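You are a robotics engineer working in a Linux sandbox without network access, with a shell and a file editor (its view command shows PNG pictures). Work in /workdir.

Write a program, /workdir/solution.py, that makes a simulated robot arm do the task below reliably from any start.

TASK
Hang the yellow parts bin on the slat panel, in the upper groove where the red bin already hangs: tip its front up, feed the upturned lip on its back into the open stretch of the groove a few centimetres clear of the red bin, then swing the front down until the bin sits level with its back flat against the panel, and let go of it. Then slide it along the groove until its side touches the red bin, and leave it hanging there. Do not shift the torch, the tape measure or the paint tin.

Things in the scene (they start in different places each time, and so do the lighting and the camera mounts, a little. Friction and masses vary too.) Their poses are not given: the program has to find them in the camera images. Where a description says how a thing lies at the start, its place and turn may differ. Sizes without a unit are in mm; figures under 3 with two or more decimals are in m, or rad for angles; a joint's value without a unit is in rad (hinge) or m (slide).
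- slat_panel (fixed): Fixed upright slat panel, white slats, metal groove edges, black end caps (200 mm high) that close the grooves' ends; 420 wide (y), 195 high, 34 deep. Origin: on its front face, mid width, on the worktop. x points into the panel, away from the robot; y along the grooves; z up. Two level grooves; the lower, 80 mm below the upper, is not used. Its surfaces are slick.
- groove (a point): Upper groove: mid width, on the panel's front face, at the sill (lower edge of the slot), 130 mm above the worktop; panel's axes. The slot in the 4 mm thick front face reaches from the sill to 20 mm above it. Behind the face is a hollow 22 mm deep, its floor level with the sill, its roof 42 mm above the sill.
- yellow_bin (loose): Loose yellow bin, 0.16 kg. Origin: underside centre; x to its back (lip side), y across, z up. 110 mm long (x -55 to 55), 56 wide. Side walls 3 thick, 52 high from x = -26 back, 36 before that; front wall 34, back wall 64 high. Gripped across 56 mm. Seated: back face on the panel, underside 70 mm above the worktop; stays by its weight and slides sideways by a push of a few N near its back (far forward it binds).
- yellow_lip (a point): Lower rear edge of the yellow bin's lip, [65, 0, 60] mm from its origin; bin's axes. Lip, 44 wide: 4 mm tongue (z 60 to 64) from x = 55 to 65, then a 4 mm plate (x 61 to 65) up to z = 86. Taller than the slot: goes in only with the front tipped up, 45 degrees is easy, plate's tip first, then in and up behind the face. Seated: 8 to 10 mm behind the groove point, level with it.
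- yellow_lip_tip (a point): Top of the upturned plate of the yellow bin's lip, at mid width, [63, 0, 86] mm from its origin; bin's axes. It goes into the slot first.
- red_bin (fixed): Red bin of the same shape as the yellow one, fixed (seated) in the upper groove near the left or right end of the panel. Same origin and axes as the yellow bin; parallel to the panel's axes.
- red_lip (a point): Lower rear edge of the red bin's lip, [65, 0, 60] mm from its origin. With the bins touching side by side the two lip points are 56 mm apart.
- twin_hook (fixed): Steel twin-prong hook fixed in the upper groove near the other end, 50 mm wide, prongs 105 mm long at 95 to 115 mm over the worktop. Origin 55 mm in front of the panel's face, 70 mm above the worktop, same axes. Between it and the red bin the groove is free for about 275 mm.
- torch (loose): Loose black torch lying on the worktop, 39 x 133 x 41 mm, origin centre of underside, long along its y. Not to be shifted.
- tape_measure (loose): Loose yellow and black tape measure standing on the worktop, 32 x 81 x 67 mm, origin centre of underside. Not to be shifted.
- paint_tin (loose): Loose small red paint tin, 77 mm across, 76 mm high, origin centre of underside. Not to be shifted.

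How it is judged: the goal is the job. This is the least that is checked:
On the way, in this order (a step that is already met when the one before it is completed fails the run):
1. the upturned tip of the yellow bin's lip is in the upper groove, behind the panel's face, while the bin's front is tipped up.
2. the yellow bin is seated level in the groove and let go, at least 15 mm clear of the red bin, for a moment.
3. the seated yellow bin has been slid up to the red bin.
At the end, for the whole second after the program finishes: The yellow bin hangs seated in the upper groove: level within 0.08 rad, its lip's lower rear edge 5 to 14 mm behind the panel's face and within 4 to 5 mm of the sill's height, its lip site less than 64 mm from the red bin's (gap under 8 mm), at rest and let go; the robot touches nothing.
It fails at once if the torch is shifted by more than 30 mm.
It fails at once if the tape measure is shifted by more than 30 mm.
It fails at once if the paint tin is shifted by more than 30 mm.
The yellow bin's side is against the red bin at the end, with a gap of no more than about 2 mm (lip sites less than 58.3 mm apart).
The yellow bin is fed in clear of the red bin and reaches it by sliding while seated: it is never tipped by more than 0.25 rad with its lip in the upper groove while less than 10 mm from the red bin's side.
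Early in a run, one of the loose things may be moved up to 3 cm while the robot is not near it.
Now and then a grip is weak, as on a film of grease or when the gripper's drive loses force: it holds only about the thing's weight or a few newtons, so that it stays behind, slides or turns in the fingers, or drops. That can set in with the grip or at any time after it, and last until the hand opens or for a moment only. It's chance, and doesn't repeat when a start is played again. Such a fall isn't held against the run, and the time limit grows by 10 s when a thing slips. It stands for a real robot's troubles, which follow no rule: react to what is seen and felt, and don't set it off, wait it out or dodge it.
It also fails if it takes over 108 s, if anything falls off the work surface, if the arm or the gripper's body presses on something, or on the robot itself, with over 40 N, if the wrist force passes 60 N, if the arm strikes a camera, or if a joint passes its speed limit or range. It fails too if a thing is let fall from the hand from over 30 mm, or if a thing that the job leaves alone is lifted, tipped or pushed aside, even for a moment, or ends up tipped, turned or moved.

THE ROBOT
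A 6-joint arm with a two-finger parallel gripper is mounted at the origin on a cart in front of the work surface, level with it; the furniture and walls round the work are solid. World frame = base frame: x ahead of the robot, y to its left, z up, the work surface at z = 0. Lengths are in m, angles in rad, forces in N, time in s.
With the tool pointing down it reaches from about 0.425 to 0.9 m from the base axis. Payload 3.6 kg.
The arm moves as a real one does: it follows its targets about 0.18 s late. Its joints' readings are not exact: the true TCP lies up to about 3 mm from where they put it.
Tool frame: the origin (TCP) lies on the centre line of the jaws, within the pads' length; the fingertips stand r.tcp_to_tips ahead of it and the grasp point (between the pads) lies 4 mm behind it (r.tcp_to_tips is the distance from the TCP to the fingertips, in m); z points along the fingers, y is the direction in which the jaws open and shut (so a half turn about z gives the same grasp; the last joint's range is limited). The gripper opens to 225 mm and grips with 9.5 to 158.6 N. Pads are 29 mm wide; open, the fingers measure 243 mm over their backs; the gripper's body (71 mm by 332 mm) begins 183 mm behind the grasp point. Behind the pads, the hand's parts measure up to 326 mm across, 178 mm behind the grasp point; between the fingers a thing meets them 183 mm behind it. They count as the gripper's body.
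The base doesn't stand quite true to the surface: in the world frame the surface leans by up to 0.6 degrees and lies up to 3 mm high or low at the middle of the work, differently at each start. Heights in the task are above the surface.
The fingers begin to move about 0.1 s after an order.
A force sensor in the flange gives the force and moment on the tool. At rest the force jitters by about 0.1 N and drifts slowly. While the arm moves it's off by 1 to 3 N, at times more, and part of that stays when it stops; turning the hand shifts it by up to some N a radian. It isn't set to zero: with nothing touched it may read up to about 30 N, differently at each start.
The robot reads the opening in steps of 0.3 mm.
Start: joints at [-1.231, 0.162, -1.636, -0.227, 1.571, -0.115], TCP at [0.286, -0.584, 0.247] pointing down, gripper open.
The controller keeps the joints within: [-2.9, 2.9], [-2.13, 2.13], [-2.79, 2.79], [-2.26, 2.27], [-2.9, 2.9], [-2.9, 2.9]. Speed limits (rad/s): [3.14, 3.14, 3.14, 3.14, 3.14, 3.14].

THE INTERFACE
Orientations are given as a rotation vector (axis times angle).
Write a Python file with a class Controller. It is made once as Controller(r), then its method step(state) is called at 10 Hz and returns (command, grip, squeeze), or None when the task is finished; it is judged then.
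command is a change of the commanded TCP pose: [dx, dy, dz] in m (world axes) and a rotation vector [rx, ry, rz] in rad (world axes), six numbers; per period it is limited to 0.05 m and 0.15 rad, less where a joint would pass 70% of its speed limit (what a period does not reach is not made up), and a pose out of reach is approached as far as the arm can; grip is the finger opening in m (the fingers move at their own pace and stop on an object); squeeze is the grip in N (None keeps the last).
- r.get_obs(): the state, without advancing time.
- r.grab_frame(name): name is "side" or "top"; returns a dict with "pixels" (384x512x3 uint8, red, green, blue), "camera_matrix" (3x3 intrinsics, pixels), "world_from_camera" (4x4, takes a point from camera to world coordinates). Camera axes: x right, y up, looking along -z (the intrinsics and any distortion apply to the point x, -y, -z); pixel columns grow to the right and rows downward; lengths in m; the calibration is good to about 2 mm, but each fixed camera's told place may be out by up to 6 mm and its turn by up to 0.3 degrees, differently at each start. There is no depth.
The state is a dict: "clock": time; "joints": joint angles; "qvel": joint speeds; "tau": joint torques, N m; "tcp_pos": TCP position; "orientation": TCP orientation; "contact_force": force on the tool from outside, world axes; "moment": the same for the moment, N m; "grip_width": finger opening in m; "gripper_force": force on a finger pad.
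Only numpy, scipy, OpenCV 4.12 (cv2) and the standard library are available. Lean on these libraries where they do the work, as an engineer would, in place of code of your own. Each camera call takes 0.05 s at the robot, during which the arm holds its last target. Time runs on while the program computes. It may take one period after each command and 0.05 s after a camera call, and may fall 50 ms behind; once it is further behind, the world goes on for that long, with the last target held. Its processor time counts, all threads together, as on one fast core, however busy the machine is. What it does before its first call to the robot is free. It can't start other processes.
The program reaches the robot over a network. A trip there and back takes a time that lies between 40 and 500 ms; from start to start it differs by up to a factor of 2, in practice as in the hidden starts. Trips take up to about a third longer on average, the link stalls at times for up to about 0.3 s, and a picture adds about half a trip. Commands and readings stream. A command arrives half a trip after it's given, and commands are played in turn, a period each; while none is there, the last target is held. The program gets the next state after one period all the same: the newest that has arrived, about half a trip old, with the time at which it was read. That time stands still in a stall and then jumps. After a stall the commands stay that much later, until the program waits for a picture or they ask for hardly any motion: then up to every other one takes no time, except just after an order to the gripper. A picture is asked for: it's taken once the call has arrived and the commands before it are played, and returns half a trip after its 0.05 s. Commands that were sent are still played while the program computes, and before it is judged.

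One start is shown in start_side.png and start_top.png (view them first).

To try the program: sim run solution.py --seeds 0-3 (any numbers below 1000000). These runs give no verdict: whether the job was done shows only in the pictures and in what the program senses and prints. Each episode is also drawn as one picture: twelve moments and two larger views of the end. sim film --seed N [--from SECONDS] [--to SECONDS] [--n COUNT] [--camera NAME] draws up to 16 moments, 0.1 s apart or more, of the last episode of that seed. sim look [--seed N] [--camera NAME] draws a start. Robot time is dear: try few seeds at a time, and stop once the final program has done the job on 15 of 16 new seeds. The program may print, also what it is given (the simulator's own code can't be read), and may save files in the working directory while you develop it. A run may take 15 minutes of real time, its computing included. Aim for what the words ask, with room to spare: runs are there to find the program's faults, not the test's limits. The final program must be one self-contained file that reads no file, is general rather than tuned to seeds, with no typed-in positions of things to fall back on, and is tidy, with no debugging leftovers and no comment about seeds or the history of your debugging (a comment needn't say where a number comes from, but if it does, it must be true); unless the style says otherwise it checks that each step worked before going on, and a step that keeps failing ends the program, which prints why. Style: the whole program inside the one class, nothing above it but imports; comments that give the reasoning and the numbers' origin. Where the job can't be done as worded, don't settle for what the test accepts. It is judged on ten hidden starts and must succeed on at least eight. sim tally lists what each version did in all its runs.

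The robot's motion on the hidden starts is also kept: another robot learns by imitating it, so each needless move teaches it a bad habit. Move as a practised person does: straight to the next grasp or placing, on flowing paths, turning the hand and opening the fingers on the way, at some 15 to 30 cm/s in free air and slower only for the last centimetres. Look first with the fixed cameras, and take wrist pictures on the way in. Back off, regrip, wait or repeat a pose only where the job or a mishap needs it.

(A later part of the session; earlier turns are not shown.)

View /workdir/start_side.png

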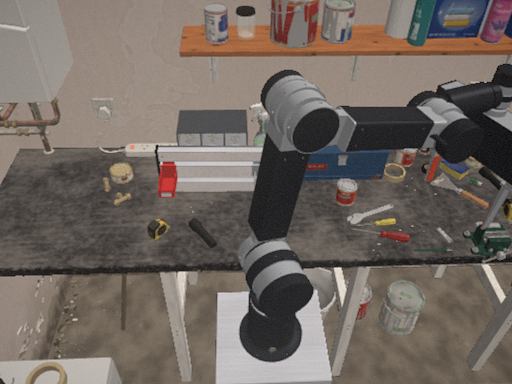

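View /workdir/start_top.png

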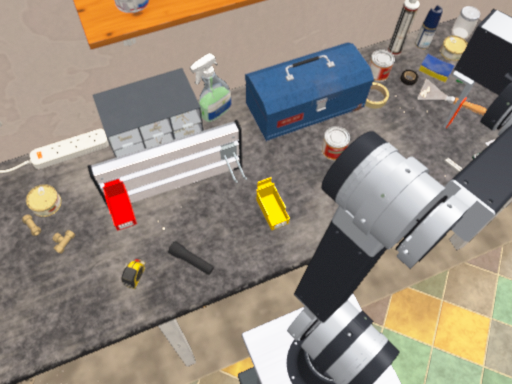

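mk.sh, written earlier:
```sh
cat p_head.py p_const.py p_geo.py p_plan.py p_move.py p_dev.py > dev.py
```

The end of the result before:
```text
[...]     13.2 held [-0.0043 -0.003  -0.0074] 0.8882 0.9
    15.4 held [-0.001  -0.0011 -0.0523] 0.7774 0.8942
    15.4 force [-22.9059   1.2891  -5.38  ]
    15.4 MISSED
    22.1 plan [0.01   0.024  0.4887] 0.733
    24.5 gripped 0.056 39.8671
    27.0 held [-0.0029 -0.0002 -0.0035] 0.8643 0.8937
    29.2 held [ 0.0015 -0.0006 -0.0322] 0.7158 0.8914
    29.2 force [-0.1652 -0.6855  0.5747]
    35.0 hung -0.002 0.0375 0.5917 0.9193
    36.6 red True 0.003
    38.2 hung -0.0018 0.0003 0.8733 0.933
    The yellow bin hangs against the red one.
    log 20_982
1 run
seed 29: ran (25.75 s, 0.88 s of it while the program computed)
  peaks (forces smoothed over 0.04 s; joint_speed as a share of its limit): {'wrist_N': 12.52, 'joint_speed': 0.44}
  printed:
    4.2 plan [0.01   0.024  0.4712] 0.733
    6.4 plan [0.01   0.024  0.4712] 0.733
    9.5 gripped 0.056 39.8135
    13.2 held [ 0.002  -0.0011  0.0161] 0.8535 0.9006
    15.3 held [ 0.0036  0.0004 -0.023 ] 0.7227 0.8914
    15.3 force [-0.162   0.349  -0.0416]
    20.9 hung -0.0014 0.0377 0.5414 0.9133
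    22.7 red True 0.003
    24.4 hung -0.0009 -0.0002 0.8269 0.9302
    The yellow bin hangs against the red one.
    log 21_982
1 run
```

```bash
cd /workdir; ls; cat mk.sh; wc -l p_*.py; cat p_head.py p_const.py p_geo.py
```

```bash
cd /workdir; cat p_plan.py
```

```bash
cd /workdir; cat p_move.py; cat p_dev.py
```

```text
L
all_side.png
all_top.png
cap.py
d
dev.py
ex1.py
hv.py
hv2.py
i-0.006.py
i-0.011.py
i0.006.py
i0.012.py
idrop.py
jt.py
k2.py
k3.py
k4.py
kin.py
mk.sh
p_const.py
p_dev.py
p_geo.py
p_head.py
p_move.py
p_plan.py
pics
pr.py
start_side.png
start_top.png
t1.py
t2.py
t3.py
t4.py
t5.py
t6.py
t7.py
tr.py
v.py
vis.py
z.png
z2.png
cat p_head.py p_const.py p_geo.py p_plan.py p_move.py p_dev.py > dev.py
   46 p_const.py
   26 p_dev.py
  331 p_geo.py
   33 p_head.py
  366 p_move.py
  266 p_plan.py
 1068 total
import itertools

import cv2
import numpy as np
from scipy.interpolate import BSpline
from scipy.ndimage import map_coordinates
from scipy.optimize import least_squares
from scipy.spatial.transform import Rotation


class Controller:
    class Failure(Exception):
        """A step that cannot be done; it ends the program."""

    # Arm: link lengths fitted to logged joint angles and TCP poses.
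    SHOULDER_Z, UPPER_ARM, FOREARM = 0.28, 0.4294, 0.3445
    SIDE_OFFSET, WRIST_LINK, TOOL_LENGTH = 0.0748, 0.2408, 0.3798
    # Half sizes of the white plate on top of the hand and its distance behind the TCP,
    # measured in the pictures.
    PLATE = (0.034, 0.159, 0.326)

    # The bin as boxes [x0, x1, y0, y1, z0, z1], from the task's drawing: floor, front, back,
    # four side pieces, tongue, plate. The last is the white label, sized from the pictures.
    BIN = np.array([
        [-52, 52, -25, 25, 0, 3], [-55, -52, -25, 25, 0, 34], [52, 55, -25, 25, 0, 64],
        [-26, 55, 25, 28, 0, 52], [-55, -26, 25, 28, 0, 36],
        [-26, 55, -28, -25, 0, 52], [-55, -26, -28, -25, 0, 36],
        [55, 65, -22, 22, 60, 64], [61, 65, -22, 22, 64, 86],
        [-55.5, -55, -19, 19, 7, 27]]).reshape(-1, 3, 2) / 1000
    LIP_PLATE, LABEL = 8, 9
    # For each axis, the corners (in the order of `corners`) of a box's low and high face.
    FACES = np.array([[[0, 1, 3, 2], [4, 5, 7, 6]], [[0, 1, 5, 4], [2, 3, 7, 6]],
                      [[0, 2, 6, 4], [1, 3, 7, 5]]])
    LIP = np.array([0.065, 0, 0.06])
    BIN_WIDTH, LIP_HEIGHT, SILL = 0.056, 0.026, 0.13

    # TCP in the bin's frame for hanging it: at the centre of mass of the boxes above, so
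    # that the bin's weight does not turn it in the fingers.
    HOLD = (0.010, 0.024)
    # (x, z, lean) for merely moving it: higher, so that the hand's body clears the panel's top.
    UPRIGHT_GRASP = (0.010, 0.034, 0.0)
    OPENING = 0.076     # 10 mm a side: more than the camera's error, little towards neighbours
    FEED_GAP = 0.040    # to the red bin while hanging: room for an opened finger and to spare
    OVER_RIM = 0.078    # TCP height at which the fingertips just clear the bin's walls
    STAND_OFF = 0.014   # lip's tip to the panel for the last look before feeding it in
    PUSH_OPENING = 0.026  # one finger outside the bin, the other well within its 50 mm
    FIRM, MODERATE, LIGHT = 40.0, 14.0, 9.5  # grips: carrying, feeding in, yielding (the least)

    # The wall shelf over the back of the bench (triangulated from both cameras) and the
    # space taken by the tins on it. It is part of the room, and limits where the wrist may go.
    SHELF = ([(0.708, 0.9), (-1, 0.28), (0.52, 0.548)], [(0.735, 0.9), (-1, 0.28), (0.52, 0.8)])

    def __init__(self, r):
        self.robot = r
        self.state = None
        self.hand = None        # commanded [x, y, z, yaw, lean]
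        self.grip, self.squeeze = 0.225, 20.0
        self.cameras = {}       # corrected poses
        self.first_view = self.panel = self.panel_yaw = self.side = self.hook = None
        self.leans = self.tin = None
        self.clutter = {}
        self.bin_corners = np.array([self.corners(box) for box in self.BIN])
        # Points on the bin's walls and lip for the clearance checks.
        self.bin_points = np.concatenate([
            self.corners([np.linspace(-0.055, 0.055, 6), (-0.028, 0, 0.028), (0, 0.036)]),
            self.corners([np.linspace(-0.026, 0.055, 4), (-0.028, 0.028), (0.052,)]),
            self.corners([(0.055,), (-0.028, 0, 0.028), (0.064,)]),
            self.corners([(0.065,), (-0.022, 0, 0.022), (0.06, 0.086)])])
        self.job = self.run()

    def step(self, state):
        self.state = state
        try:
            return next(self.job), self.grip, self.squeeze
        except StopIteration:
            return None
        except self.Failure as reason:
            print("Stopped:", reason)
            return None

    # ------------------------------------------------------------------ geometry

    @staticmethod
    def frame(position, yaw=0.0, tip=0.0):
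        """4x4 pose, turned by yaw about z and with its -x end tipped up by tip."""
        c, s, ct, st = np.cos(yaw), np.sin(yaw), np.cos(tip), np.sin(tip)
        x, y, z = position
        return np.array([[c * ct, -s, c * st, x], [s * ct, c, s * st, y],
                         [-st, 0, ct, z], [0, 0, 0, 1]])

    @staticmethod
    def to_world(pose, points):
        return np.asarray(points) @ pose[:3, :3].T + pose[:3, 3]

    @staticmethod
    def to_local(pose, points):
        return (np.asarray(points) - pose[:3, 3]) @ pose[:3, :3]

    @staticmethod
    def corners(box):
        return np.array(list(itertools.product(*box)))

    @staticmethod
    def tool_rotation(hand):
        return Rotation.from_euler("ZYX", np.stack(np.broadcast_arrays(
            hand[..., 3], -hand[..., 4], np.pi), -1))

    @staticmethod
    def tool_pose(position, rotation):
        return np.r_[np.c_[rotation.as_matrix(), position], [[0, 0, 0, 1]]]

    def arm_cylinders(self, joints):
        """(end, end, radius) of the arm's links and joint housings, sized from the pictures."""
        out = np.array([np.cos(joints[0]), np.sin(joints[0]), 0])
        left, up = np.array([-out[1], out[0], 0]), np.array([0, 0, 1.0])
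        slopes = np.cumsum([joints[1], -joints[2], joints[3]])[:, None]
        lengths = np.array([[self.UPPER_ARM], [self.FOREARM], [self.WRIST_LINK]])
        shoulder = self.SHOULDER_Z * up
        elbow, knuckle, wrist = shoulder + np.cumsum(
            lengths * (out * np.sin(slopes) + up * np.cos(slopes)), 0)
        return [(a + i * left, b + j * left, radius) for a, i, b, j, radius in (
            (shoulder, -0.08, shoulder, 0.1, 0.075), (shoulder, 0.08, elbow, 0.08, 0.055),
            (elbow, -0.02, elbow, 0.15, 0.06), (elbow, -0.01, knuckle, -0.01, 0.05),
            (knuckle, -0.07, knuckle, 0.098, 0.05), (knuckle, 0.075, wrist, 0.075, 0.043))]

    # ------------------------------------------------------------------ seeing

    @staticmethod
    def project(view, points):
        camera = view["world_from_camera"]
        local = (np.asarray(points) - camera[:3, 3]) @ camera[:3, :3] * [1, -1, -1]
        pixel = local @ view["camera_matrix"].T
        return pixel[..., :2] / pixel[..., 2:]

    @staticmethod
    def unproject(view, pixel, height):
        camera = view["world_from_camera"]
        ray = camera[:3, :3] @ (np.linalg.solve(view["camera_matrix"], [*pixel, 1]) * [1, -1, -1])
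        return camera[:3, 3] + ray * (height - camera[2, 3]) / ray[2]

    def sample(self, view, image, points):
        pixel = self.project(view, points)
        return map_coordinates(image, [pixel[..., 1], pixel[..., 0]], order=1, mode="nearest")

    def unhidden(self, view, joints, tool, opening):
        """Masks of the pixels not hidden by the arm, and by neither arm nor hand."""
        past_arm = np.ones(view["pixels"].shape[:2], np.float32)
        angle = np.linspace(0, 2 * np.pi, 16, endpoint=False)[:, None]
        for a, b, radius in self.arm_cylinders(joints):
            _, u, v = np.linalg.svd((b - a)[None])[2]
            ring = radius * (u * np.cos(angle) + v * np.sin(angle))
            self.cover(view, past_arm, np.r_[a + ring, b + ring])
        seen, pad = past_arm.copy(), opening / 2 + np.array([0, 0.012])
        for box in ([(-0.036, 0.036), (-0.168, 0.168), (-self.PLATE[2], -0.18)],
                    [(-0.0145, 0.0145), pad, (-0.18, 0.008)],
                    [(-0.0145, 0.0145), -pad, (-0.18, 0.008)]):
            self.cover(view, seen, self.to_world(tool, self.corners(box)))
        return past_arm, seen

    def cover(self, view, mask, solid):
        outline = cv2.convexHull(np.round(self.project(view, solid)).astype(np.int32))
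        cv2.fillConvexPoly(mask, outline, 0)

    def make_view(self, view, state):
        """Add to a camera frame its colour maps, the tool's pose and the robot's mask."""
        red, green, blue = cv2.split(view["pixels"].astype(np.float32))
        tool = self.tool_pose(state["tcp_pos"], Rotation.from_rotvec(state["orientation"]))
        past_arm, seen = self.unhidden(view, state["joints"], tool, state["grip_width"])
        return {**view, "told": view["world_from_camera"], "tool": tool,
                "grey": (red + green + blue) / 3,
                "yellow": np.minimum(red, green) - blue, "red": red - np.maximum(green, blue),
                "white": view["pixels"].min(2).astype(np.float32),
                "past_arm": past_arm, "seen": seen}

    def true_camera(self, view):
        """The camera's pose, corrected by where it sees the edges of the hand's white plate;
        None if too little of them is in sight. The told pose alone can be 1 cm out at the bin."""
        view = {**view, "world_from_camera": view["told"]}
        half_x, half_y, depth = self.PLATE
        edge = np.array(
            [(s * half_x, e * y, -depth, s, 0, 0) for s in (-1, 1) for e in (-1, 1)
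             for y in np.arange(0.09, 0.15, 0.008)]
            + [(x, s * half_y, -depth, 0, s, 0) for s in (-1, 1)
               for x in np.arange(-0.02, 0.021, 0.004)])
        offsets = np.linspace(-0.02, 0.02, 81)
        lines = self.to_world(view["tool"], edge[:, None, :3] + edge[:, None, 3:] * offsets[:, None])
        in_sight = self.sample(view, view["past_arm"], lines).min(1) > 0.5
        edge, lines = edge[in_sight], lines[in_sight]
        levels = self.sample(view, view["white"], lines)
        used, found = [], []
        for i, level in enumerate(levels):
            # The edge is the first fall from the plate's white to well below it.
            white = level[:5].min()
            fall = int(np.argmax(level < 0.7 * white))
            if white > 150 and 8 <= fall < len(level) - 8 and level[fall + 7] < 0.6 * white:
                slope = np.maximum(-np.diff(level[fall - 7:fall + 8]), 0)
                used.append(i)
                found.append(np.average(lines[i, fall - 7:fall + 7] + lines[i, fall - 6:fall + 8],
                                        0, slope) / 2)
        edge = edge[np.array(used, int)]
        if min(np.count_nonzero(edge[:, 3]), np.count_nonzero(edge[:, 4])) < 6:
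            return None
        pixels = self.project(view, found)
        points = self.to_world(view["tool"], edge[:, :3])
        tangents = np.cross(edge[:, 3:], [0, 0, 0.001]) @ view["tool"][:3, :3].T
        along = self.project(view, points + tangents) - self.project(view, points)
        across = along[:, ::-1] * [1, -1] / np.linalg.norm(along, axis=1)[:, None]
        # Unknowns, in standard deviations (about half of the stated limits): the camera's
        # place and turn, and the turn of the hand about the vertical.
        centre = points.mean(0)

        def moved(x):
            camera = view["world_from_camera"].copy()
            camera[:3, 3] += 0.003 * x[:3]
            camera[:3, :3] = Rotation.from_rotvec(0.0026 * x[3:6]).as_matrix() @ camera[:3, :3]
            return camera

        def misfit(x):
            turned = points + np.cross([0, 0, 0.004 * x[6]], points - centre)
            error = self.project({**view, "world_from_camera": moved(x)}, turned) - pixels
            return np.r_[np.sum(error * across, 1) / 0.7, x]

        return moved(least_squares(misfit, np.zeros(7), loss="soft_l1", max_nfev=12).x)

    def window(self, view, pose, margin):
        """The part of the picture round a bin, as a pair of slices."""
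        pixels = self.project(view, self.to_world(pose, self.corners(
            [(-0.055, 0.065), (-0.028, 0.028), (0, 0.086)])))
        low = np.clip(pixels.min(0).astype(int) - margin, 0, [500, 372])
        high = np.clip(pixels.max(0).astype(int) + margin, 12, [512, 384])
        return slice(low[1], high[1]), slice(low[0], high[0])

    def draw_bin(self, view, pose, window, hung, fine=4):
        """How much of each pixel shows a face across the bin's x, y and z axis."""
        rows, columns = window
        size = (columns.stop - columns.start, rows.stop - rows.start)
        eye = self.to_local(pose, view["world_from_camera"][:3, 3])
        pixels = self.project(view, self.to_world(pose, self.bin_corners))
        grid = np.round(((pixels - [columns.start, rows.start] + 0.5) * fine - 0.5) * 16)
        grid = grid.astype(np.int32)
        distance = np.maximum(0, np.maximum(self.BIN[:, :, 0] - eye, eye - self.BIN[:, :, 1]))
        image = np.zeros((size[1] * fine, size[0] * fine, 3), np.uint8)
        order = np.lexsort((-distance[:-1, 2], -distance[:-1, 0], -distance[:-1, 1]))
        for i in [*order, *[self.LABEL] * int(eye[0] < 0)]:  # far boxes first
            if hung and i == self.LIP_PLATE:  # it is behind the panel's face
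                continue
            for axis in np.flatnonzero(distance[i]):
                colour = [255 * int(k == axis and i != self.LABEL) for k in range(3)]
                face = self.FACES[axis, int(eye[axis] > self.BIN[i, axis, 1])]
                cv2.fillConvexPoly(image, grid[i, face], colour, cv2.LINE_8, 4)
        image = cv2.resize(image, size, interpolation=cv2.INTER_AREA).astype(np.float32) / 255
        return cv2.GaussianBlur(image, (3, 3), 0.55)

    def fit_bin(self, view, colour, pose_of, start, steps, hung=False):
        """Match the drawn bin to the picture over the parameters of pose_of.

        Returns the parameters, the share of the bin that is in sight, the share of that part
        and of the colour round it on which drawing and picture agree, and the misfit left.
        """
        window = self.window(view, pose_of(start), 6)
        image, seen = view[colour][window].ravel(), view["seen"][window].ravel()
        x, weight = np.array(start, float), seen

        def draw(parameters):
            return self.draw_bin(view, pose_of(parameters), window, hung).reshape(-1, 3)

        # Gauss-Newton with the three faces' shades and the background as linear unknowns.
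        # Outliers (fingers, the hook's prongs) are weighted down, at first gently.
        for tolerance in (80, 80, 60, 60, 40, 25, 25, 25):
            basis = np.c_[draw(x), np.ones(len(image))]
            shades = np.linalg.lstsq(basis * weight[:, None], image * weight, rcond=1e-3)[0]
            error = image - basis @ shades
            weight = seen / np.hypot(1, error / tolerance)
            slopes = np.stack([(draw(x + s) - draw(x - s)) @ shades[:3] / 2
                               for s in np.diag(steps)], 1)
            change = np.linalg.lstsq(np.c_[slopes, basis] * weight[:, None], error * weight,
                                     rcond=1e-6)[0]
            x += np.clip(change[:len(x)], -4, 4) * steps
        drawn, coloured = draw(x).sum(1) > 0.5, image > 45
        agreed = seen @ (drawn & coloured) / max(seen @ (drawn | coloured), 1)
        return x, seen @ drawn / max(drawn.sum(), 1), agreed, seen @ np.log1p((error / 25) ** 2)

    def blobs(self, view, colour, height):
        """Places of the patches of a colour on the part of the worktop in reach, largest first."""
        mask = (view[colour] > 50) & (view[colour] > 0.6 * view["grey"]) & (view["seen"] > 0)
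        _, _, stats, centres = cv2.connectedComponentsWithStats(mask.astype(np.uint8))
        places = [self.unproject(view, centres[i], height)
                  for i in 1 + np.argsort(-stats[1:, cv2.CC_STAT_AREA])
                  if stats[i, cv2.CC_STAT_AREA] >= 25]
        return [p for p in places if 0.25 < p[0] < 0.72 and -0.35 < p[1] < 0.52]

    def find_bin(self, view, colour, height):
        """[x, y, yaw] of an upright bin whose underside is at this height, or None."""
        hung = height > 0
        for place in self.blobs(view, colour, height + 0.03)[:2]:
            place[2] = height
            wide = self.window(view, self.frame(place), 32)
            tight = self.window(view, self.frame(place), 14)
            seen = view["seen"][wide]
            image = np.clip(view[colour][wide] / view[colour][tight].max(), 0, 1) * seen
            tries = []
            for yaw in np.arange(-0.4, 0.5, 0.2) if hung else np.arange(-3.0, 3.2, 0.2):
                # Upright faces show about 0.55 of the colour of the level ones.
                shape = self.draw_bin(view, self.frame(place, yaw), tight, hung, 2) @ np.float32(
                    [0.55, 0.55, 1])
                cost = (cv2.matchTemplate(seen, shape ** 2, cv2.TM_CCORR)
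                        - 2 * cv2.matchTemplate(image, shape, cv2.TM_CCORR))
                least, _, shift, _ = cv2.minMaxLoc(cost)
                tries.append((least, yaw, shift))
            # With the lip hidden the bin looks much the same from either end: try both.
            best = min(tries)
            fits = []
            for _, yaw, shift in [best, *sorted(t for t in tries if np.cos(t[1] - best[1]) < -0.8)[:1]]:
                shift = np.add(shift, [wide[1].start - tight[1].start, wide[0].start - tight[0].start])
                x, y, _ = self.unproject(view, self.project(view, place) + shift, height)
                fits.append(self.fit_bin(
                    view, colour, lambda p: self.frame([p[0], p[1], height], p[2]), [x, y, yaw],
                    np.array([0.001, 0.001, 0.02]), hung))
            found, in_sight, agreed, _ = min(fits, key=lambda fit: fit[3])
            self.note("find", colour, found, in_sight, agreed, [round(f[3]) for f in fits])
            if in_sight > 0.4 and agreed > 0.7:
                return found
        return None

    def find_panel(self, view):
        """Set the panel's frame (on its face, on the worktop, behind the red bin's middle)
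        and the side of the red bin on which the groove is free."""
        red = self.find_bin(view, "red", 0.07)
        if red is None:
            raise self.Failure("the red bin is not to be seen")

        def grey(depth, yaw, along, heights):
            points = np.stack(np.broadcast_arrays(depth, along[:, None], heights), -1)
            return self.sample(view, view["grey"], self.to_world(
                self.frame([red[0], red[1], 0], yaw), points))

        def contrast(side, yaw):
            # The two slots show as bright bands (their lit floors) between darker slats.
            level = grey(0.055, yaw, side * stretch, np.array([0.06, 0.14, 0.1, 0.17]))
            return np.mean(level[:, :2].min(1) - level[:, 2:].max(1))

        stretch = np.arange(0.07, 0.27, 0.003)
        best, side, yaw = max((contrast(s, a), s, a) for s in (-1, 1)
                              for a in red[2] + np.arange(-0.08, 0.081, 0.01))
        if best < 20:
            raise self.Failure("the panel's grooves are not to be seen")
        # The bands' four edges give the face's place and direction to a fraction of a pixel.
        depth, rise = 0.055, np.linspace(-0.009, 0.009, 37)
        eye = self.to_local(self.frame([red[0], red[1], 0.1], yaw), view["world_from_camera"][:3, 3])
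        for _ in range(3):
            offsets = []
            for height, sign in ((0.05, 1), (0.07, -1), (0.13, 1), (0.15, -1)):
                slope = sign * np.diff(grey(depth, yaw, side * stretch, height + rise), axis=1)
                weight = np.maximum(slope, 1e-3) ** 2
                offsets.append(weight @ (rise[1:] + rise[:-1]) / 2 / weight.sum(1))
            turn, shift = np.polyfit(side * stretch, np.mean(offsets, 0) * (depth - eye[0]) / eye[2], 1)
            depth, yaw = depth + shift, yaw - turn
        self.side, self.panel_yaw = side, yaw
        self.panel = self.frame(self.to_world(self.frame([red[0], red[1], 0], yaw), [depth, 0, 0]), yaw)
        # The hook's two prongs, 28 mm apart in the pictures, are the bright lines about 275 mm
        # of free groove beyond the red bin.
        along = np.arange(0.295, 0.365, 0.001)
        out, sideways = np.meshgrid(np.linspace(-0.1, -0.06, 12), side * along)
        prongs = [self.sample(view, view["white"], self.to_world(self.panel, np.stack(
            [out, sideways + k, np.full_like(out, 0.1)], -1))).mean(1) for k in (-0.014, 0.014, 0)]
        self.hook = along[np.argmax(prongs[0] + prongs[1] - 2 * prongs[2])]

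    def find_clutter(self, view, bin_place):
        """Note the torch and the tape measure, if in sight, as boxes to keep clear of."""
        for place in self.blobs(view, "yellow", 0.04):
            if np.hypot(*(place[:2] - bin_place[:2])) > 0.09 and place[1] > bin_place[1]:
                self.clutter["tape"] = (self.frame([place[0], place[1], 0]),
                                        [(-0.055, 0.055), (-0.055, 0.055), (0, 0.067)])
                break
        # The torch is the bar that is darkest against both its flanks, in a plan of the
        # worktop in front of the panel with 4 mm cells.
        x, y = np.meshgrid(np.arange(0.24, 0.62, 0.004), np.arange(-0.15, 0.45, 0.004), indexing="ij")
        points = np.stack([x, y, np.full_like(x, 0.02)], -1)
        plan = np.log(self.sample(view, view["grey"], points) + 10)
        valid = ((self.sample(view, cv2.erode(view["seen"], np.ones((15, 15))), points) > 0.5)
                 & (self.to_local(self.panel, points)[..., 0] < -0.01)
                 & (x > 0.29))  # nearer than this lies the worktop's dark edge
        plan[~valid] = np.median(plan[valid])
        u, v = np.mgrid[-16:17, -16:17] * 0.004
        tries = []
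        for yaw in np.arange(0, np.pi, np.pi / 12):
            along, across = u * np.cos(yaw) + v * np.sin(yaw), v * np.cos(yaw) - u * np.sin(yaw)
            bars = [(abs(along) < 0.058) & (abs(across - k) < 0.009) for k in (0, -0.028, 0.028)]
            middle, *flanks = [cv2.filter2D(plan, -1, bar / bar.sum()) for bar in bars]
            score = np.minimum(*flanks) - middle
            tries.append((score.max(), yaw, score.argmax()))
        score, yaw, cell = max(tries)
        self.note("torch", score, x.flat[cell], y.flat[cell], yaw)
        if score > 0.25:
            self.clutter["torch"] = (self.frame([x.flat[cell], y.flat[cell], 0], yaw),
                                     [(-0.072, 0.072), (-0.025, 0.025), (0, 0.041)])

    def find_tin(self, view):
        """[x, y] of the paint tin, or None: its white lid is a bright disc in a plan at its
        height, with red showing just before it."""
        x, y = np.meshgrid(np.arange(0.36, 0.78, 0.004), np.arange(-0.48, -0.04, 0.004), indexing="ij")
        points = np.stack([x, y, np.full_like(x, 0.076)], -1)
        white = self.sample(view, view["white"] * view["seen"], points)
        red = self.sample(view, view["red"], points - [0.036, 0, 0.04])
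        radius = np.hypot(*np.mgrid[-14:15, -14:15]) * 0.004
        disc, ring = radius < 0.036, (radius > 0.042) & (radius < 0.054)
        score = cv2.filter2D(white, -1, disc / disc.sum() - ring / ring.sum())
        score *= cv2.dilate(red, np.ones((7, 15))) > 40
        self.note("tin", score.max(), x.flat[score.argmax()], y.flat[score.argmax()])
        return points.reshape(-1, 3)[score.argmax(), :2] if score.max() > 45 else None
```

```text

    # ------------------------------------------------------------------ planning

    def hand_for(self, place, grasp, tip=0.0):
        """The hand that holds a bin at place = [x, y, z, yaw] with grasp = (x, z, lean)."""
        tcp = self.to_world(self.frame(place[:3], place[3], tip), [grasp[0], 0, grasp[1]])
        return np.r_[tcp, place[3], grasp[2] - tip]

    def bin_in(self, hand, grasp):
        """The pose of the bin in this hand."""
        pose = self.frame(hand[:3], hand[3], grasp[2] - hand[4])
        return pose @ self.frame([-grasp[0], 0, -grasp[1]])

    def hand_at_groove(self, lip, tip, grasp):
        """The hand that puts the lip point at (behind the face, above the sill)."""
        along = self.side * (self.BIN_WIDTH + self.FEED_GAP)
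        point = self.to_world(self.panel, [lip[0], along, self.SILL + lip[1]])
        origin = self.to_world(self.frame(point, self.panel_yaw, tip), -self.LIP)
        return self.hand_for([*origin, self.panel_yaw], grasp, tip)

    def feed(self, tip):
        """Lip points for feeding in along the plate's slant, from before the slot to inside.

        On the line through the middle of the slanted gap, the tip would clear the sill by only
        5 mm and the slat above by 10, so it starts higher and joins that line once it is in.
        """
        inside, slant = self.swing(tip, tip), np.array([np.sin(tip), np.cos(tip)])
        return [inside - slant * (self.LIP_HEIGHT + (inside[0] - depth) / slant[0]) + [0, raised]
                for depth, raised in ((-self.STAND_OFF, 0.004), (0, 0.004), (0.005, 0))] + [inside]

    @staticmethod
    def swing(tip, full_tip):
        """The lip point as the front comes down. It starts 5 mm above the sill with the plate
        in the middle of the slanted gap, keeps about mid-way between the plate catching the
        slot's upper edge and the bin's back touching the panel, and ends seated on the sill."""
        spare = (0.02 * np.sin(full_tip) - 0.004 * np.cos(full_tip) - 0.004) / 2
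        start = (0.005 * np.sin(full_tip) - spare) / np.cos(full_tip)
        return np.array([0.008 + (start - 0.008) * (tip / full_tip) ** 2.5,
                         0.005 * min(1, 2 * tip / full_tip)])

    def arm_angles(self, hands):
        """Joints 1 to 5 for these hands, elbow up."""
        axis = self.tool_rotation(hands).apply([0, 0, 1])
        wrist = hands[:, :3] - self.TOOL_LENGTH * axis
        radius = np.hypot(wrist[:, 0], wrist[:, 1])
        base = np.arctan2(wrist[:, 1], wrist[:, 0]) - np.arcsin(self.SIDE_OFFSET / radius)
        out = np.c_[np.cos(base), np.sin(base), 0 * base]
        left = np.cross([0, 0, 1], out)
        link = np.cross(axis, left)
        link /= np.linalg.norm(link, axis=1)[:, None]
        knuckle = wrist - self.WRIST_LINK * link
        x, z = np.sum(knuckle * out, 1), knuckle[:, 2] - self.SHOULDER_Z
        a, b = self.UPPER_ARM, self.FOREARM
        bend = np.arccos(np.clip((x * x + z * z - a * a - b * b) / (2 * a * b), -1, 1))
        shoulder = np.arctan2(x, z) - np.arctan2(b * np.sin(bend), a + b * np.cos(bend))
        pitch = np.arctan2(np.sum(link * out, 1), link[:, 2]) - shoulder - bend
        return np.c_[base, shoulder, -bend, pitch, np.arccos(-np.sum(axis * left, 1))]

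    def in_reach(self, hands):
        """Near the base it is joints 3 and 4 that run out (at -2.79 and -2.26); joint 6 follows
        the hand's yaw."""
        hands = np.atleast_2d(hands)
        joints = self.arm_angles(hands)
        return bool(np.all((joints[:, 2] > -2.76) & (joints[:, 3] > -2.17)
                           & (abs(hands[:, 3] - joints[:, 0]) < 2.3)))

    def obstacles(self):
        """(pose, box) of the things to keep clear of. The panel's ends get 15 mm extra, as
        the red bin's place along the groove varies."""
        def along(a, b):
            return sorted([self.side * a, self.side * b])

        return [(self.panel, [(0, 0.034), along(-0.06, 0.39), (0, 0.2)]),
                (self.panel, [(-0.11, 0), along(-0.028, 0.028), (0.07, 0.134)]),
                (self.panel, [(-0.11, 0), along(self.hook - 0.02, self.hook + 0.02), (0.095, 0.134)]),
                *self.clutter.values(), *[(np.eye(4), box) for box in self.SHELF]]

    def clearance(self, hands, opening, grasp=None):
        """For each hand, how far it, the wrist and (given its grasp) the bin are from things."""
        hands = np.atleast_2d(hands)
        back = opening / 2 + 0.012
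        points = np.concatenate([
            self.corners([(-0.0145, 0.0145), (-back, back), np.linspace(-0.17, 0.008, 10)]),
            self.corners([(-0.036, 0.036), np.linspace(-0.166, 0.166, 9), (-0.182, -0.326)]),
            self.corners([(0.035,), (0,), np.linspace(-0.45, -0.35, 6)])])
        rotations = self.tool_rotation(hands).as_matrix()
        if grasp is not None:
            held = self.to_world(self.bin_in(hands[0], grasp), self.bin_points)
            points = np.r_[points, (held - hands[0, :3]) @ rotations[0]]
        points = points @ rotations.transpose(0, 2, 1) + hands[:, None, :3]
        gaps = []
        for pose, box in self.obstacles():
            box = np.array(box)
            excess = abs(self.to_local(pose, points) - box.mean(1)) - np.ptp(box, axis=1) / 2
            gaps.append((np.linalg.norm(np.maximum(excess, 0), axis=2)
                         + np.minimum(excess.max(2), 0)).min(1))
        return np.min(gaps, 0)

    @staticmethod
    def curve(hands, count):
        """A smooth path from the first hand to the last that rounds the corners between."""
        degree = min(2, len(hands) - 1)
        knots = np.r_[[0] * degree, np.linspace(0, 1, len(hands) - degree + 1), [1] * degree]
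        return BSpline(knots, np.array(hands), degree)(np.linspace(0, 1, count))

    def hanging_leans(self):
        """{tip: lean of the grasp} for the angles at which the bin can be fed in.

        The less the hand leans back on the bin, the further it leans over the panel when the
        bin is tipped, and the wrist meets the shelf; the more it does, the sooner the elbow
        is folded to its limit when the bin is level. The slot leaves the lip 7 mm of
        play at 45 degrees and 3.5 mm at 33, which is the last resort.
        """
        leans = {}
        for tip in np.radians([45, 42, 39, 36, 33]):
            options = np.radians(np.arange(45, -1, -1))
            tipped = [self.hand_at_groove(self.swing(tip, tip), tip, (*self.HOLD, a)) for a in options]
            clear = np.minimum.accumulate(self.clearance(tipped, self.BIN_WIDTH)) > 0.011
            lean = options[clear].min(initial=options[0])
            if self.in_reach(self.hand_at_groove([0.009, 0], 0, (*self.HOLD, lean))):
                leans[tip] = lean
        if not leans:
            raise self.Failure("the groove cannot be reached with the bin tipped")
        return leans

    def way_in(self, goal):
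        """(clearance, way) from here to a grasp. The fingers are lined up before they go down
        beside the bin, at the lowest height at which that can be done."""
        def at(hand, height):
            return np.r_[hand[:2], height, hand[3:]]

        here, ways = self.hand, []
        offset = self.to_local(self.frame(goal[:3], goal[3]), here[:3])
        distance, turn = np.hypot(*offset[:2]), abs(here[3] - goal[3])
        if distance < 0.08 and turn < 0.3 and here[2] < 0.14:
            if abs(offset[1]) + 0.03 * turn < 0.007:
                ways.append([here, goal])
            height = max(here[2], self.OVER_RIM)
            rise = [at(here, height - 0.006), at(here, height)] if here[2] < height - 0.01 else []
            ways.append([here, *rise, at(goal, height), at(goal, height - 0.008), goal])
        # From further off, the tips must be above the red bin and the hook.
        height = 0.145 if here[2] > 0.14 and distance < 0.12 else 0.18
        rise = [at(here, 0.1), at(here, height)] if here[2] < 0.1 else []
        ways.append([here, *rise, at(goal, height), at(goal, 0.1), goal])
        gaps = [self.clearance(self.curve(way, 20)[2:], self.OPENING).min() for way in ways]
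        return max(zip(gaps, ways), key=lambda option: min(option[0], 0.006))

    def plan_carry(self, start, goal, grasp):
        """(cost, way): the shortest roomy way for the held bin from the worktop to goal."""
        def panel_place(hand):
            return self.to_local(self.panel, hand[:3])

        def via(point, share):
            """At a point of the panel's frame, with this share of the turning done."""
            return np.r_[self.to_world(self.panel, point), start[3:] + share * (goal - start)[3:]]

        a, b = panel_place(start), panel_place(goal)
        backwards = np.r_[-np.cos(start[3]), -np.sin(start[3]), 0, 0, 0]
        setting_down = b[2] < 0.06
        best = (np.inf, None)
        # depth, height: swing out in front of the hook or the red bin, or else pass over them.
        # share: of the turning, done while rising. pull: first draw the bin from under the hook.
        routes = ((-0.105, 0.03), (0, 0.04), (-0.12, 0.05), (-0.16, 0.07), (-0.2, 0.04),
                  (-0.2, 0.08), (-0.23, 0.05), (-0.23, 0.1), (-0.1, 0.16), (-0.13, 0.2))
        straight_up = np.linspace(start, start + [0, 0, 0.06, 0, 0], 4)
        boxed_in = self.clearance(straight_up, self.BIN_WIDTH, grasp).min() < 0.012
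        for pull, (depth, height), share in itertools.product(
                (0, 0.04, 0.07, 0.1) if boxed_in else (0,), routes, (0.2, 0.6)):
            free = start + pull * backwards + [0, 0, 0.004 * (pull > 0), 0, 0]
            c, z = panel_place(free), start[2] + height
            way = [start, start + [0, 0, 0.004, 0, 0], free] if pull else [start]
            if depth < -0.15:
                way.append(via([c[0], c[1], start[2] + 0.025], 0))
            way.append(via([min(c[0], depth), c[1], z], share))
            way.append(via([min(b[0], depth), b[1], z if setting_down else max(z, b[2])], 1))
            if setting_down:
                way.append(via([b[0], b[1], min(z, b[2] + 0.06)], 1))
            way.append(goal)
            length = np.linalg.norm(np.diff(np.array(way)[:, :3], axis=0), axis=1).sum()
            if length + 0.5 * height > best[0]:
                continue
            path = self.curve(way, 40)
            if not self.in_reach(path):
                continue
            gap = self.clearance(path, self.BIN_WIDTH, grasp)
            # The arm cuts corners when it is fast, so more room is wanted away from the ends.
            ends = np.minimum(*[np.linalg.norm(path[:, :3] - p[:3], axis=1) for p in (start, goal)])
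            shortfall = np.max(np.minimum(0.008 + 0.1 * ends, 0.02) - gap, initial=0)
            cost = length + 0.5 * height + pull + 25 * shortfall
            if gap.min() > min(0.003, gap[0] - 0.001) and cost < best[0]:
                best = (cost, way)
        return best

    def plan_hanging(self, place, least_tip):
        """(grasp, tip, way to the slot) if the bin can be hung from where it lies, or None."""
        for tip, lean in self.leans.items():
            grasp = (*self.HOLD, lean)
            hand = self.hand_for([place[0], place[1], 0, place[2]], grasp)
            if tip < least_tip or not self.in_reach(hand):
                continue
            if self.way_in(hand)[0] > 0.006:
                _, way = self.plan_carry(hand, self.hand_at_groove(self.feed(tip)[0], tip, grasp), grasp)
                if way:
                    return grasp, tip, way
        return None

    def resting_places(self, yaw_now, least_lean=0.0):
        """Clear places under the free groove where the bin can be gripped for hanging, best
        first. Turning the bin brings the leaning wrist away from the base."""
        places = []
        for along, turn in itertools.product(np.arange(0.11, 0.24, 0.02), np.arange(-1.05, 0.8, 0.15)):
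            rear = self.to_world(self.frame([0, 0, 0], turn), self.bin_points)[:, 0].max()
            place = np.r_[self.to_world(self.panel, [-rear - 0.016, self.side * along, 0]),
                          self.panel_yaw + turn]
            for tip, lean in self.leans.items():
                # Two degrees are kept in hand for a bin that settles a little off its place.
                if lean >= least_lean and self.in_reach(
                        self.hand_for(place, (*self.HOLD, lean + 0.035))):
                    cost = 0.3 * along + 0.08 * abs(turn) + 0.04 * abs(place[3] - yaw_now) - 0.7 * tip
                    places.append((cost, place, tip))
                    break
        usable = []
        for cost, place, tip in sorted(places, key=lambda p: p[0]):
            grasp = (*self.HOLD, self.leans[tip])
            leaning, upright = [self.hand_for(place, g) for g in (grasp, self.UPRIGHT_GRASP)]
            if min(self.clearance(leaning, self.OPENING, grasp)[0],
                   self.clearance(upright, self.OPENING)[0]) > 0.012:
                onward, way = self.plan_carry(
                    leaning, self.hand_at_groove(self.feed(tip)[0], tip, grasp), grasp)
                if way:
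                    usable.append((cost + onward, place))
                    if onward < 0.21 or len(usable) == 8:  # a direct, roomy lift costs less
                        break
        return [place for _, place in sorted(usable, key=lambda p: p[0])]

    def plan_fetching(self, place):
        """(grasp, no tip, way) to bring the bin to a resting place under the groove, or None."""
        grasps = []
        # Upright and near the centre of mass if there is room; further forward when the bin
        # lies under the hook. The higher grip keeps the hand's body above the panel.
        for x, lean in itertools.product((0.01, 0, 0.02, -0.01, 0.03, -0.02, -0.03, -0.04, -0.05),
                                         (0, 0.12, 0.24)):
            grasp = (x, self.UPRIGHT_GRASP[1] if x > -0.015 else 0.022, lean)
            hand = self.hand_for([place[0], place[1], 0, place[2]], grasp)
            gap = self.way_in(hand)[0] if self.in_reach(hand) else 0
            if gap > 0.002:
                grasps.append((0.1 * abs(x - self.HOLD[0]) + 0.02 * lean - min(gap, 0.014), grasp, hand))
            if gap > 0.014:  # roomy, and the rest are only further from the centre of mass
                break
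        for rest in self.resting_places(place[2])[:3]:
            for _, grasp, hand in sorted(grasps, key=lambda g: g[0])[:3]:
                _, way = self.plan_carry(hand, self.hand_for(rest, grasp), grasp)
                if way:
                    return grasp, 0.0, way
        return None

    def plan_grip(self, place, at_panel):
        """(grasp, tip, way): to hang the bin straight away if the arm can, else (with no tip)
        to fetch it. A flat, tight feed is only taken from a place right under the groove."""
        self.leans = self.hanging_leans()
        plan = (self.plan_hanging(place, 0 if at_panel else np.radians(41))
                or self.plan_fetching(place) or self.plan_hanging(place, 0))
        if plan is None:
            raise self.Failure("there is no clear way to grip the yellow bin and take it to the panel")
        self.note("plan", np.array(plan[0]), plan[1])
        return plan
```

```text

    # ------------------------------------------------------------------ moving and feeling

    def command(self, hand):
        """The change of pose that takes the commanded hand to this one."""
        turn = self.tool_rotation(hand) * self.tool_rotation(self.hand).inv()
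        change = np.r_[hand[:3] - self.hand[:3], turn.as_rotvec()]
        self.hand = np.array(hand)
        return change

    def hold_still(self, periods):
        for _ in range(periods):
            yield np.zeros(6)

    def wait_until(self, condition, seconds):
        """Hold still until the readings, which come late, meet the condition."""
        for _ in range(int(seconds * 10)):
            if condition():
                return True
            yield np.zeros(6)
        return condition()

    def sensed_hand(self):
        rotation = Rotation.from_rotvec(self.state["orientation"]) * Rotation.from_rotvec([np.pi, 0, 0])
        yaw, pitch, _ = rotation.as_euler("ZYX")
        return np.r_[self.state["tcp_pos"], yaw, -pitch]

    def timed(self, way, speed, end_speed):
        """The hands, one per period, along a rounded way, speeding up and slowing smoothly."""
        path = self.curve(way, 160)
        # Turning by 1 rad counts as 0.25 m, and a joint's 1 rad as 0.18 m: at full speed that
        # is 1.6 rad/s, well under the 2.2 rad/s at which commands are cut.
        steps = np.diff(path, axis=0) * [1, 1, 1, 0.25, 0.25]
        size = np.linalg.norm(steps, axis=1) + 1e-9
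        length = np.maximum(size, 0.18 * abs(np.diff(self.arm_angles(path), axis=0)).max(1))
        bend = np.linalg.norm(np.diff(steps / size[:, None], axis=0), axis=1) / length[1:]
        acceleration = 0.45
        limit = np.r_[0, np.minimum(speed, np.sqrt(acceleration / (bend + 1e-6))), end_speed]
        distance = np.r_[0, np.cumsum(length)]
        speeds = np.sqrt(np.min(limit ** 2 + 2 * acceleration * abs(distance[:, None] - distance), 1))
        times = np.r_[0, np.cumsum(2 * length / (speeds[1:] + speeds[:-1]))]
        ticks = np.linspace(0, times[-1], int(np.ceil(times[-1] / 0.1)) + 1)[1:]
        return np.stack([np.interp(ticks, times, column) for column in path.T], 1)

    def move(self, *way, speed=0.28, end_speed=0.0):
        for hand in self.timed([self.hand, *way], speed, end_speed):
            yield self.command(hand)

    def look(self, name, calibrate=False):
        view = self.robot.grab_frame(name)
        self.state = self.robot.get_obs()
        view = self.make_view(view, self.state)
        camera = self.true_camera(view) if calibrate else None
        if camera is not None:
            self.cameras[name] = camera
        view["world_from_camera"] = self.cameras.get(name, view["told"])
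        return view

    def holding(self):
        return abs(self.state["grip_width"] - self.BIN_WIDTH) < 0.005

    # ------------------------------------------------------------------ the job

    def locate_bin(self, calibrate=True):
        """Look for the yellow bin on the worktop, and bring the rest of the scene up to date."""
        view = self.look("top", calibrate)
        # The first picture, with the arm out of the way, shows the panel best.
        self.first_view = {**(self.first_view or view), "world_from_camera": view["world_from_camera"]}
        self.find_panel(self.first_view)
        self.note("panel", self.panel[:2, 3], self.panel_yaw, self.side, self.hook)
        place = self.find_bin(view, "yellow", 0)
        # The side camera sees the paint tin, and the bin when the elbow hides it from above.
        if place is None or self.tin is None or np.linalg.norm(self.tin - place[:2]) < 0.17:
            side_view = self.look("side", calibrate or "side" not in self.cameras)
            place = self.find_bin(side_view, "yellow", 0) if place is None else place
            tin = self.find_tin(side_view)
            self.tin = self.tin if tin is None else tin
        if place is not None:
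            self.find_clutter(view, place)
            if self.tin is not None:  # a box round it, with a flat side towards the bin
                facing = np.arctan2(*(place[:2] - self.tin)[::-1])
                self.clutter["tin"] = (self.frame([*self.tin, 0], facing),
                                       [(-0.041, 0.041), (-0.036, 0.036), (0, 0.076)])
        return place

    def lookout_for(self, place):
        """A hand just short of the bin on the way in, that hides least of it from the top camera."""
        points = self.to_world(self.frame([place[0], place[1], 0], place[2]), self.bin_points)
        options = []
        for x, y, z in itertools.product((0.01, -0.02, -0.05), (-0.02, -0.05), (0.145, 0.18)):
            hand = np.r_[place[0] + x, place[1] + y, z, np.clip(place[2], -0.8, 0.8), 0]
            _, mask = self.unhidden(self.first_view, self.arm_angles(hand[None])[0],
                                    self.tool_pose(hand[:3], self.tool_rotation(hand)), self.OPENING)
            in_sight = self.sample(self.first_view, cv2.erode(mask, np.ones((7, 7))), points).mean()
            options.append((in_sight + self.in_reach(hand) - 2 * np.hypot(x - 0.01, y) - z, hand))
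        return max(options, key=lambda option: option[0])[1]

    def search(self):
        """The yellow bin's place; if the arm hides it, the hand stands aside for another look."""
        yield from self.hold_still(2)
        place = self.locate_bin()
        if place is None:
            aside = np.r_[0.42, -0.36, 0.2, -0.4, 0]
            yield from self.move(np.r_[self.hand[:2], 0.22, self.hand[3:]], aside)
            yield from self.hold_still(2)
            place = self.locate_bin()
        if place is None:
            raise self.Failure("the yellow bin is not to be seen standing upright on the worktop")
        return place

    def withdraw(self):
        """After a mishap: open the fingers and take the empty hand up, upright, to look again."""
        self.grip = self.OPENING
        x, y, z = self.to_local(self.panel, self.hand[:3])
        yield from self.move(np.r_[self.to_world(self.panel, [min(x, -0.09), y, max(z, 0.18)]),
                                   self.hand[3], 0], speed=0.2)

    def last_look(self, place, grasp):
        """The bin can still be moved until the hand is right at it, and a finger would then
        land on its wall. So stop just over the rim, upright if there is room (a leaning hand
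        hides the bin), and return the bin's new place if it or the room round it has changed."""
        hand = self.hand_for([place[0], place[1], 0, place[2]], grasp)
        gap, way = self.way_in(np.r_[hand[:2], self.OVER_RIM, hand[3], 0])
        if gap < 0.01:
            gap, way = self.way_in(np.r_[hand[:2], self.OVER_RIM, hand[3:]])
        yield from self.move(*way[1:])
        yield from self.hold_still(1)
        # The cameras keep the corrections they got together, which agree with each other.
        now = self.locate_bin(calibrate=False)
        if now is None or (np.all(abs(now - place) < [0.005, 0.004, 0.06]) and self.way_in(hand)[0] > 0.002):
            return None
        return now

    def pick(self, place, grasp):
        """Grip the bin; true if the fingers stop at its width."""
        hand = self.hand_for([place[0], place[1], 0, place[2]], grasp)
        yield from self.move(*self.way_in(hand)[1][1:], speed=0.22)
        yield from self.hold_still(2)
        self.grip, self.squeeze = 0.0, self.FIRM
        yield from self.wait_until(lambda: self.state["gripper_force"] > 0.5 * self.FIRM
                                   and self.state["grip_width"] < self.BIN_WIDTH + 0.003, 1.6)
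        self.note("gripped", self.state["grip_width"], self.state["gripper_force"])
        return self.holding()

    def carry(self, hands):
        """Pass through these hands with the bin; false as soon as the fingers are empty."""
        for hand in hands:
            if not self.holding():
                self.note("LOST")
                return False
            yield self.command(hand)
        return self.holding()

    def release(self):
        """Open the fingers once the lagging arm has arrived, and give them time to move."""
        yield from self.hold_still(2)
        self.grip = self.OPENING
        yield from self.hold_still(2)

    def set_down(self, way, grasp, speed):
        """Carry the bin to the worktop and let go. The worktop's height there is known to a
        few millimetres, so the grip is eased first and yields if the bin lands early."""
        hands = self.timed(way, speed, 0.0)
        landing = np.argmax(np.linalg.norm(hands[:, :3] - way[-1][:3], axis=1) < 0.03)
        if not (yield from self.carry(hands[:landing])):
            return False
        self.squeeze = self.LIGHT
        if not (yield from self.carry(hands[landing:])):
            return False
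        yield from self.release()
        # Upright over the bin's middle, the hand leaves it in the top camera's sight.
        place = np.r_[self.bin_in(self.hand, grasp)[:3, 3], self.hand[3]]
        upright = self.hand_for(place, self.UPRIGHT_GRASP)
        if not np.allclose(upright, self.hand, atol=0.002):
            yield from self.move(upright, speed=0.2)
        return True

    def put_back(self, way, grasp):
        """The bin has moved in the fingers: stand it under the groove (or failing that, where
        it came from) to grip it afresh. The worktop levels it as it lands."""
        for rest in self.resting_places(self.hand[3], grasp[2]):
            _, nearer = self.plan_carry(self.hand_for(rest, grasp), self.hand, grasp)
            if nearer:
                way = nearer
                break
        if not (yield from self.set_down([self.hand, *way[-2::-1]], grasp, 0.12)):
            yield from self.withdraw()

    def held_error(self, grasp, lip_inside):
        """How the top camera sees the held bin, against where the hand should have it: the
        lip's shift across the line of sight, that direction (into the panel, up), and the extra
        tip. None if the bin is nowhere near."""
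        yield from self.hold_still(2)
        view = self.look("top")
        expected = self.bin_in(self.sensed_hand(), grasp)
        lip = self.to_world(expected, self.LIP)
        ray = (lip - view["world_from_camera"][:3, 3]) @ self.panel[:3, :3]
        across = np.array([-ray[2], 0, ray[0]]) / np.hypot(ray[0], ray[2])

        def pose_of(p):
            return (self.frame(self.panel[:3, :3] @ (p[0] * across + [0, p[1], 0]))
                    @ expected @ self.frame(self.LIP, 0, p[2]) @ self.frame(-self.LIP))

        if lip_inside:  # the slat above the slot hides the tip
            slat = self.to_world(self.panel, self.corners([(0,), (-0.2, 0.2), (0.147, 0.195)]))
            self.cover(view, view["seen"], slat)
        (shift, lateral, tip), in_sight, agreed, _ = self.fit_bin(
            view, "yellow", pose_of, np.zeros(3), np.array([0.001, 0.001, 0.02]))
        self.note("held", np.array([shift, lateral, tip]), in_sight, agreed)
        return (shift, across[::2], tip) if agreed > 0.7 and self.holding() else None

    def hang(self, grasp, tip, way):
        """Carry the gripped bin to the slot, feed the lip in, swing the front down and let go.
        True if that went through; otherwise the hand is left empty, ready for another look."""
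        if not (yield from self.carry(self.timed(way, 0.25, 0.0))):
            yield from self.withdraw()
            return False
        error = yield from self.held_error(grasp, False)
        # Up to some 7 mm come from the worktop's height and the play in the arm's joints, and
        # are corrected. More than that is a slip, whose depth the camera cannot tell.
        if error is None or abs(error[0]) > 0.0075 or abs(error[2]) > 0.06:
            self.note("SLIP")
            yield from self.put_back(way, grasp)
            return False
        shift, miss = error[0], error[0] * error[1]

        # With a moderate grip the bin yields to the slot's edges, where the stiff arm would
        # press on for as long as the link delays the news.
        self.squeeze = self.MODERATE
        way_in = [self.hand] + [self.hand_at_groove(lip - miss, tip, grasp) for lip in self.feed(tip)[1:]]
        self.note("feed")
        zero = self.state["contact_force"]

        def blocked():  # well above the sensor's 1 to 3 N of error and a lip sliding on an edge
            return (zero - self.state["contact_force"]) @ self.panel[:3, 0] > 9

        yield from self.carry(itertools.takewhile(lambda _: not blocked(), self.timed(way_in, 0.03, 0.0)))
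        error = None if blocked() else (yield from self.held_error(grasp, True))
        self.note("force", (self.state["contact_force"] - zero) @ self.panel[:3, :3])
        if not self.holding():
            yield from self.withdraw()
            return False
        # A lip that has struck the face either presses on it, or has pushed the bin back in the
        # fingers by up to 2 cm.
        if error is None or blocked() or error[0] < shift - 0.007:
            self.note("MISSED")
            yield from self.move(way_in[0], speed=0.05)
            yield from self.put_back(way, grasp)
            return False

        # The miss came from tipping the bin about a slightly wrong point, so it fades as the
        # bin is levelled. The lightest grip lets the panel square the bin up at the end.
        self.note("swing")
        angles = tip * (1 + np.cos(np.linspace(0, np.pi, 27)[1:])) / 2
        hands = [self.hand_at_groove(self.swing(a, tip) - miss * a / tip, a, grasp) for a in angles]
        yield from self.carry(hands[:15])
        self.squeeze = self.LIGHT
        if not (yield from self.carry(hands[15:])):
            yield from self.withdraw()
            return False
        yield from self.hold_still(1)
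        self.note("release")
        yield from self.release()
        return True

    def hung_gap(self, gap):
        """The gap to the red bin of a yellow bin that hangs seated about this far from it, as
        the top camera sees it; None if none hangs there."""
        yield from self.hold_still(2)
        (depth, gap), in_sight, agreed, _ = self.fit_bin(
            self.look("top"), "yellow",
            lambda p: self.panel @ self.frame([p[0] - 0.055, self.side * (self.BIN_WIDTH + p[1]), 0.07]),
            [0, gap], np.array([0.001, 0.001]), True)
        self.note("hung", depth, gap, in_sight, agreed)
        return gap if agreed > 0.7 and abs(depth) < 0.007 else None

    def pusher(self, gap, height):
        """The hand, nearly shut and nearly upright, with the inside of one finger against the
        outer wall of a bin hanging at this gap, and the other finger in the bin. The pad
        reaches to 1 cm from the bin's back, where a push does not make it bind."""
        along = 1.5 * self.BIN_WIDTH + gap - self.PUSH_OPENING / 2
        return np.r_[self.to_world(self.panel, [-0.028, self.side * along, 0.07 + height]),
                     self.panel_yaw, 0.1]

    def straddle(self, gap):
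        """Hop over the bin's walls, closing the fingers on the way, to 9 mm from pushing it."""
        over = self.pusher(gap + 0.009, 0.086)
        way = [self.hand, over, self.pusher(gap + 0.009, 0.038)]
        if self.hand[2] < over[2] - 0.01:
            way.insert(1, np.r_[self.hand[:2], over[2], self.hand[3], (self.hand[4] + over[4]) / 2])
        for hand in self.timed(way, 0.18, 0.0):
            if hand[2] > over[2] - 0.01:
                self.grip, self.squeeze = self.PUSH_OPENING, self.LIGHT
            yield self.command(hand)

    def slide(self):
        """Push the bin up to the red one and leave it; true if it was felt to arrive. With the
        lightest grip the finger itself gives way at 19 N."""
        self.note("push")
        yield from self.move(self.pusher(0.006, 0.038), speed=0.06, end_speed=0.015)
        for press in (0.003, 0.006, 0.009):
            yield from self.move(self.pusher(-press, 0.038), speed=0.015)
            # Sliding loads the pad with about 0.5 N.
            arrived = yield from self.wait_until(lambda: self.state["gripper_force"] > 2, 1.1)
            if arrived:
                break
        self.note("red", arrived, press)
        # Off the wall before rising, or the pad would lift the bin.
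        yield from self.move(self.pusher(0.008, 0.038), self.pusher(0.01, 0.038),
                             self.pusher(0.01, 0.1), speed=0.15)
        return arrived

    def get_bin_hung(self):
        """Until the bin hangs, with the fingers astride its outer wall: look, grip, and either
        hang it or, if it cannot be gripped for that where it lies, bring it to the panel."""
        at_panel = False
        for attempt in range(8):
            place = yield from self.search()
            grasp, tip, way = self.plan_grip(place, at_panel)
            moved = (yield from self.last_look(place, grasp)) if attempt == 0 else None
            if moved is not None:
                place = moved
                grasp, tip, way = self.plan_grip(place, at_panel)
            if not (yield from self.pick(place, grasp)):
                at_panel = False
                yield from self.withdraw()
            elif not tip:
                at_panel = yield from self.set_down(way, grasp, 0.25)
                if not at_panel:
                    yield from self.withdraw()
            elif (yield from self.hang(grasp, tip, way)):
                yield from self.straddle(self.FEED_GAP)
                if (yield from self.hung_gap(self.FEED_GAP)) is not None:
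                    return
                at_panel = False
                yield from self.move(self.pusher(self.FEED_GAP + 0.009, 0.1), speed=0.15)
                yield from self.withdraw()
            else:
                # A bin that left the fingers with its lip in has swung down by itself.
                at_panel = self.hand[2] < 0.06
                gap = None if at_panel else (yield from self.hung_gap(self.FEED_GAP))
                if gap is not None:
                    yield from self.straddle(gap)
                    return
        raise self.Failure("the yellow bin could not be hung in eight grips")

    def run(self):
        self.hand = self.sensed_hand()
        place = self.locate_bin()
        self.grip = self.OPENING
        if place is not None:
            # The bin may yet be moved, so it is looked at again from just short of it.
            lookout = self.lookout_for(place)
            yield from self.move(np.r_[(self.hand[:2] + 2 * lookout[:2]) / 3, 0.19, lookout[3:]], lookout)
        yield from self.get_bin_hung()
        for _ in range(3):
            felt = yield from self.slide()
            gap = yield from self.hung_gap(0.0)
            if gap is None:
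                raise self.Failure("the yellow bin is not to be seen hanging by the red one")
            if felt and gap < 0.002:
                print("The yellow bin hangs against the red one.")
                return
            yield from self.straddle(max(gap, 0.0))
        yield from self.move(self.pusher(gap + 0.009, 0.1), speed=0.15)
        raise self.Failure("the yellow bin will not slide up to the red one")


import pickle, os
np.set_printoptions(precision=4, suppress=True, linewidth=200)
Base = Controller
class Controller(Base):
    def __init__(s, r):
        s.log = []; s.pics = []; s.notes = []
        super().__init__(r)
    def note(s, *a):
        s.notes.append((len(s.log), a))
        if a[0] not in ('torch','feed','swing','release','push') and a[:2] != ('find', 'red'):
            print('%.1f' % s.state['clock'], *[round(float(x), 4) if isinstance(x, (float, np.floating)) else x for x in a])
    def look(s, name, *k):
        v = super().look(name, *k)
        s.pics.append(({k: v[k] for k in ('pixels', 'camera_matrix', 'world_from_camera', 'told')}, s.state, name))
        return v
    def step(s, st):
        try: c = super().step(st)
        except Exception:
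            import traceback; print(traceback.format_exc()); c = None
        s.log.append((st, s.hand.copy(), s.grip))
        if c is None:
            n = len([f for f in os.listdir('/workdir/L') if f.startswith('r')]); n = '%d_%d' % (n, int(abs(s.log[0][0]['contact_force'][0]) * 100))
            pickle.dump((s.log, s.pics, s.notes, s.panel), open(f'/workdir/L/r{n}.pkl', 'wb')); print('log', n)
        return c
```

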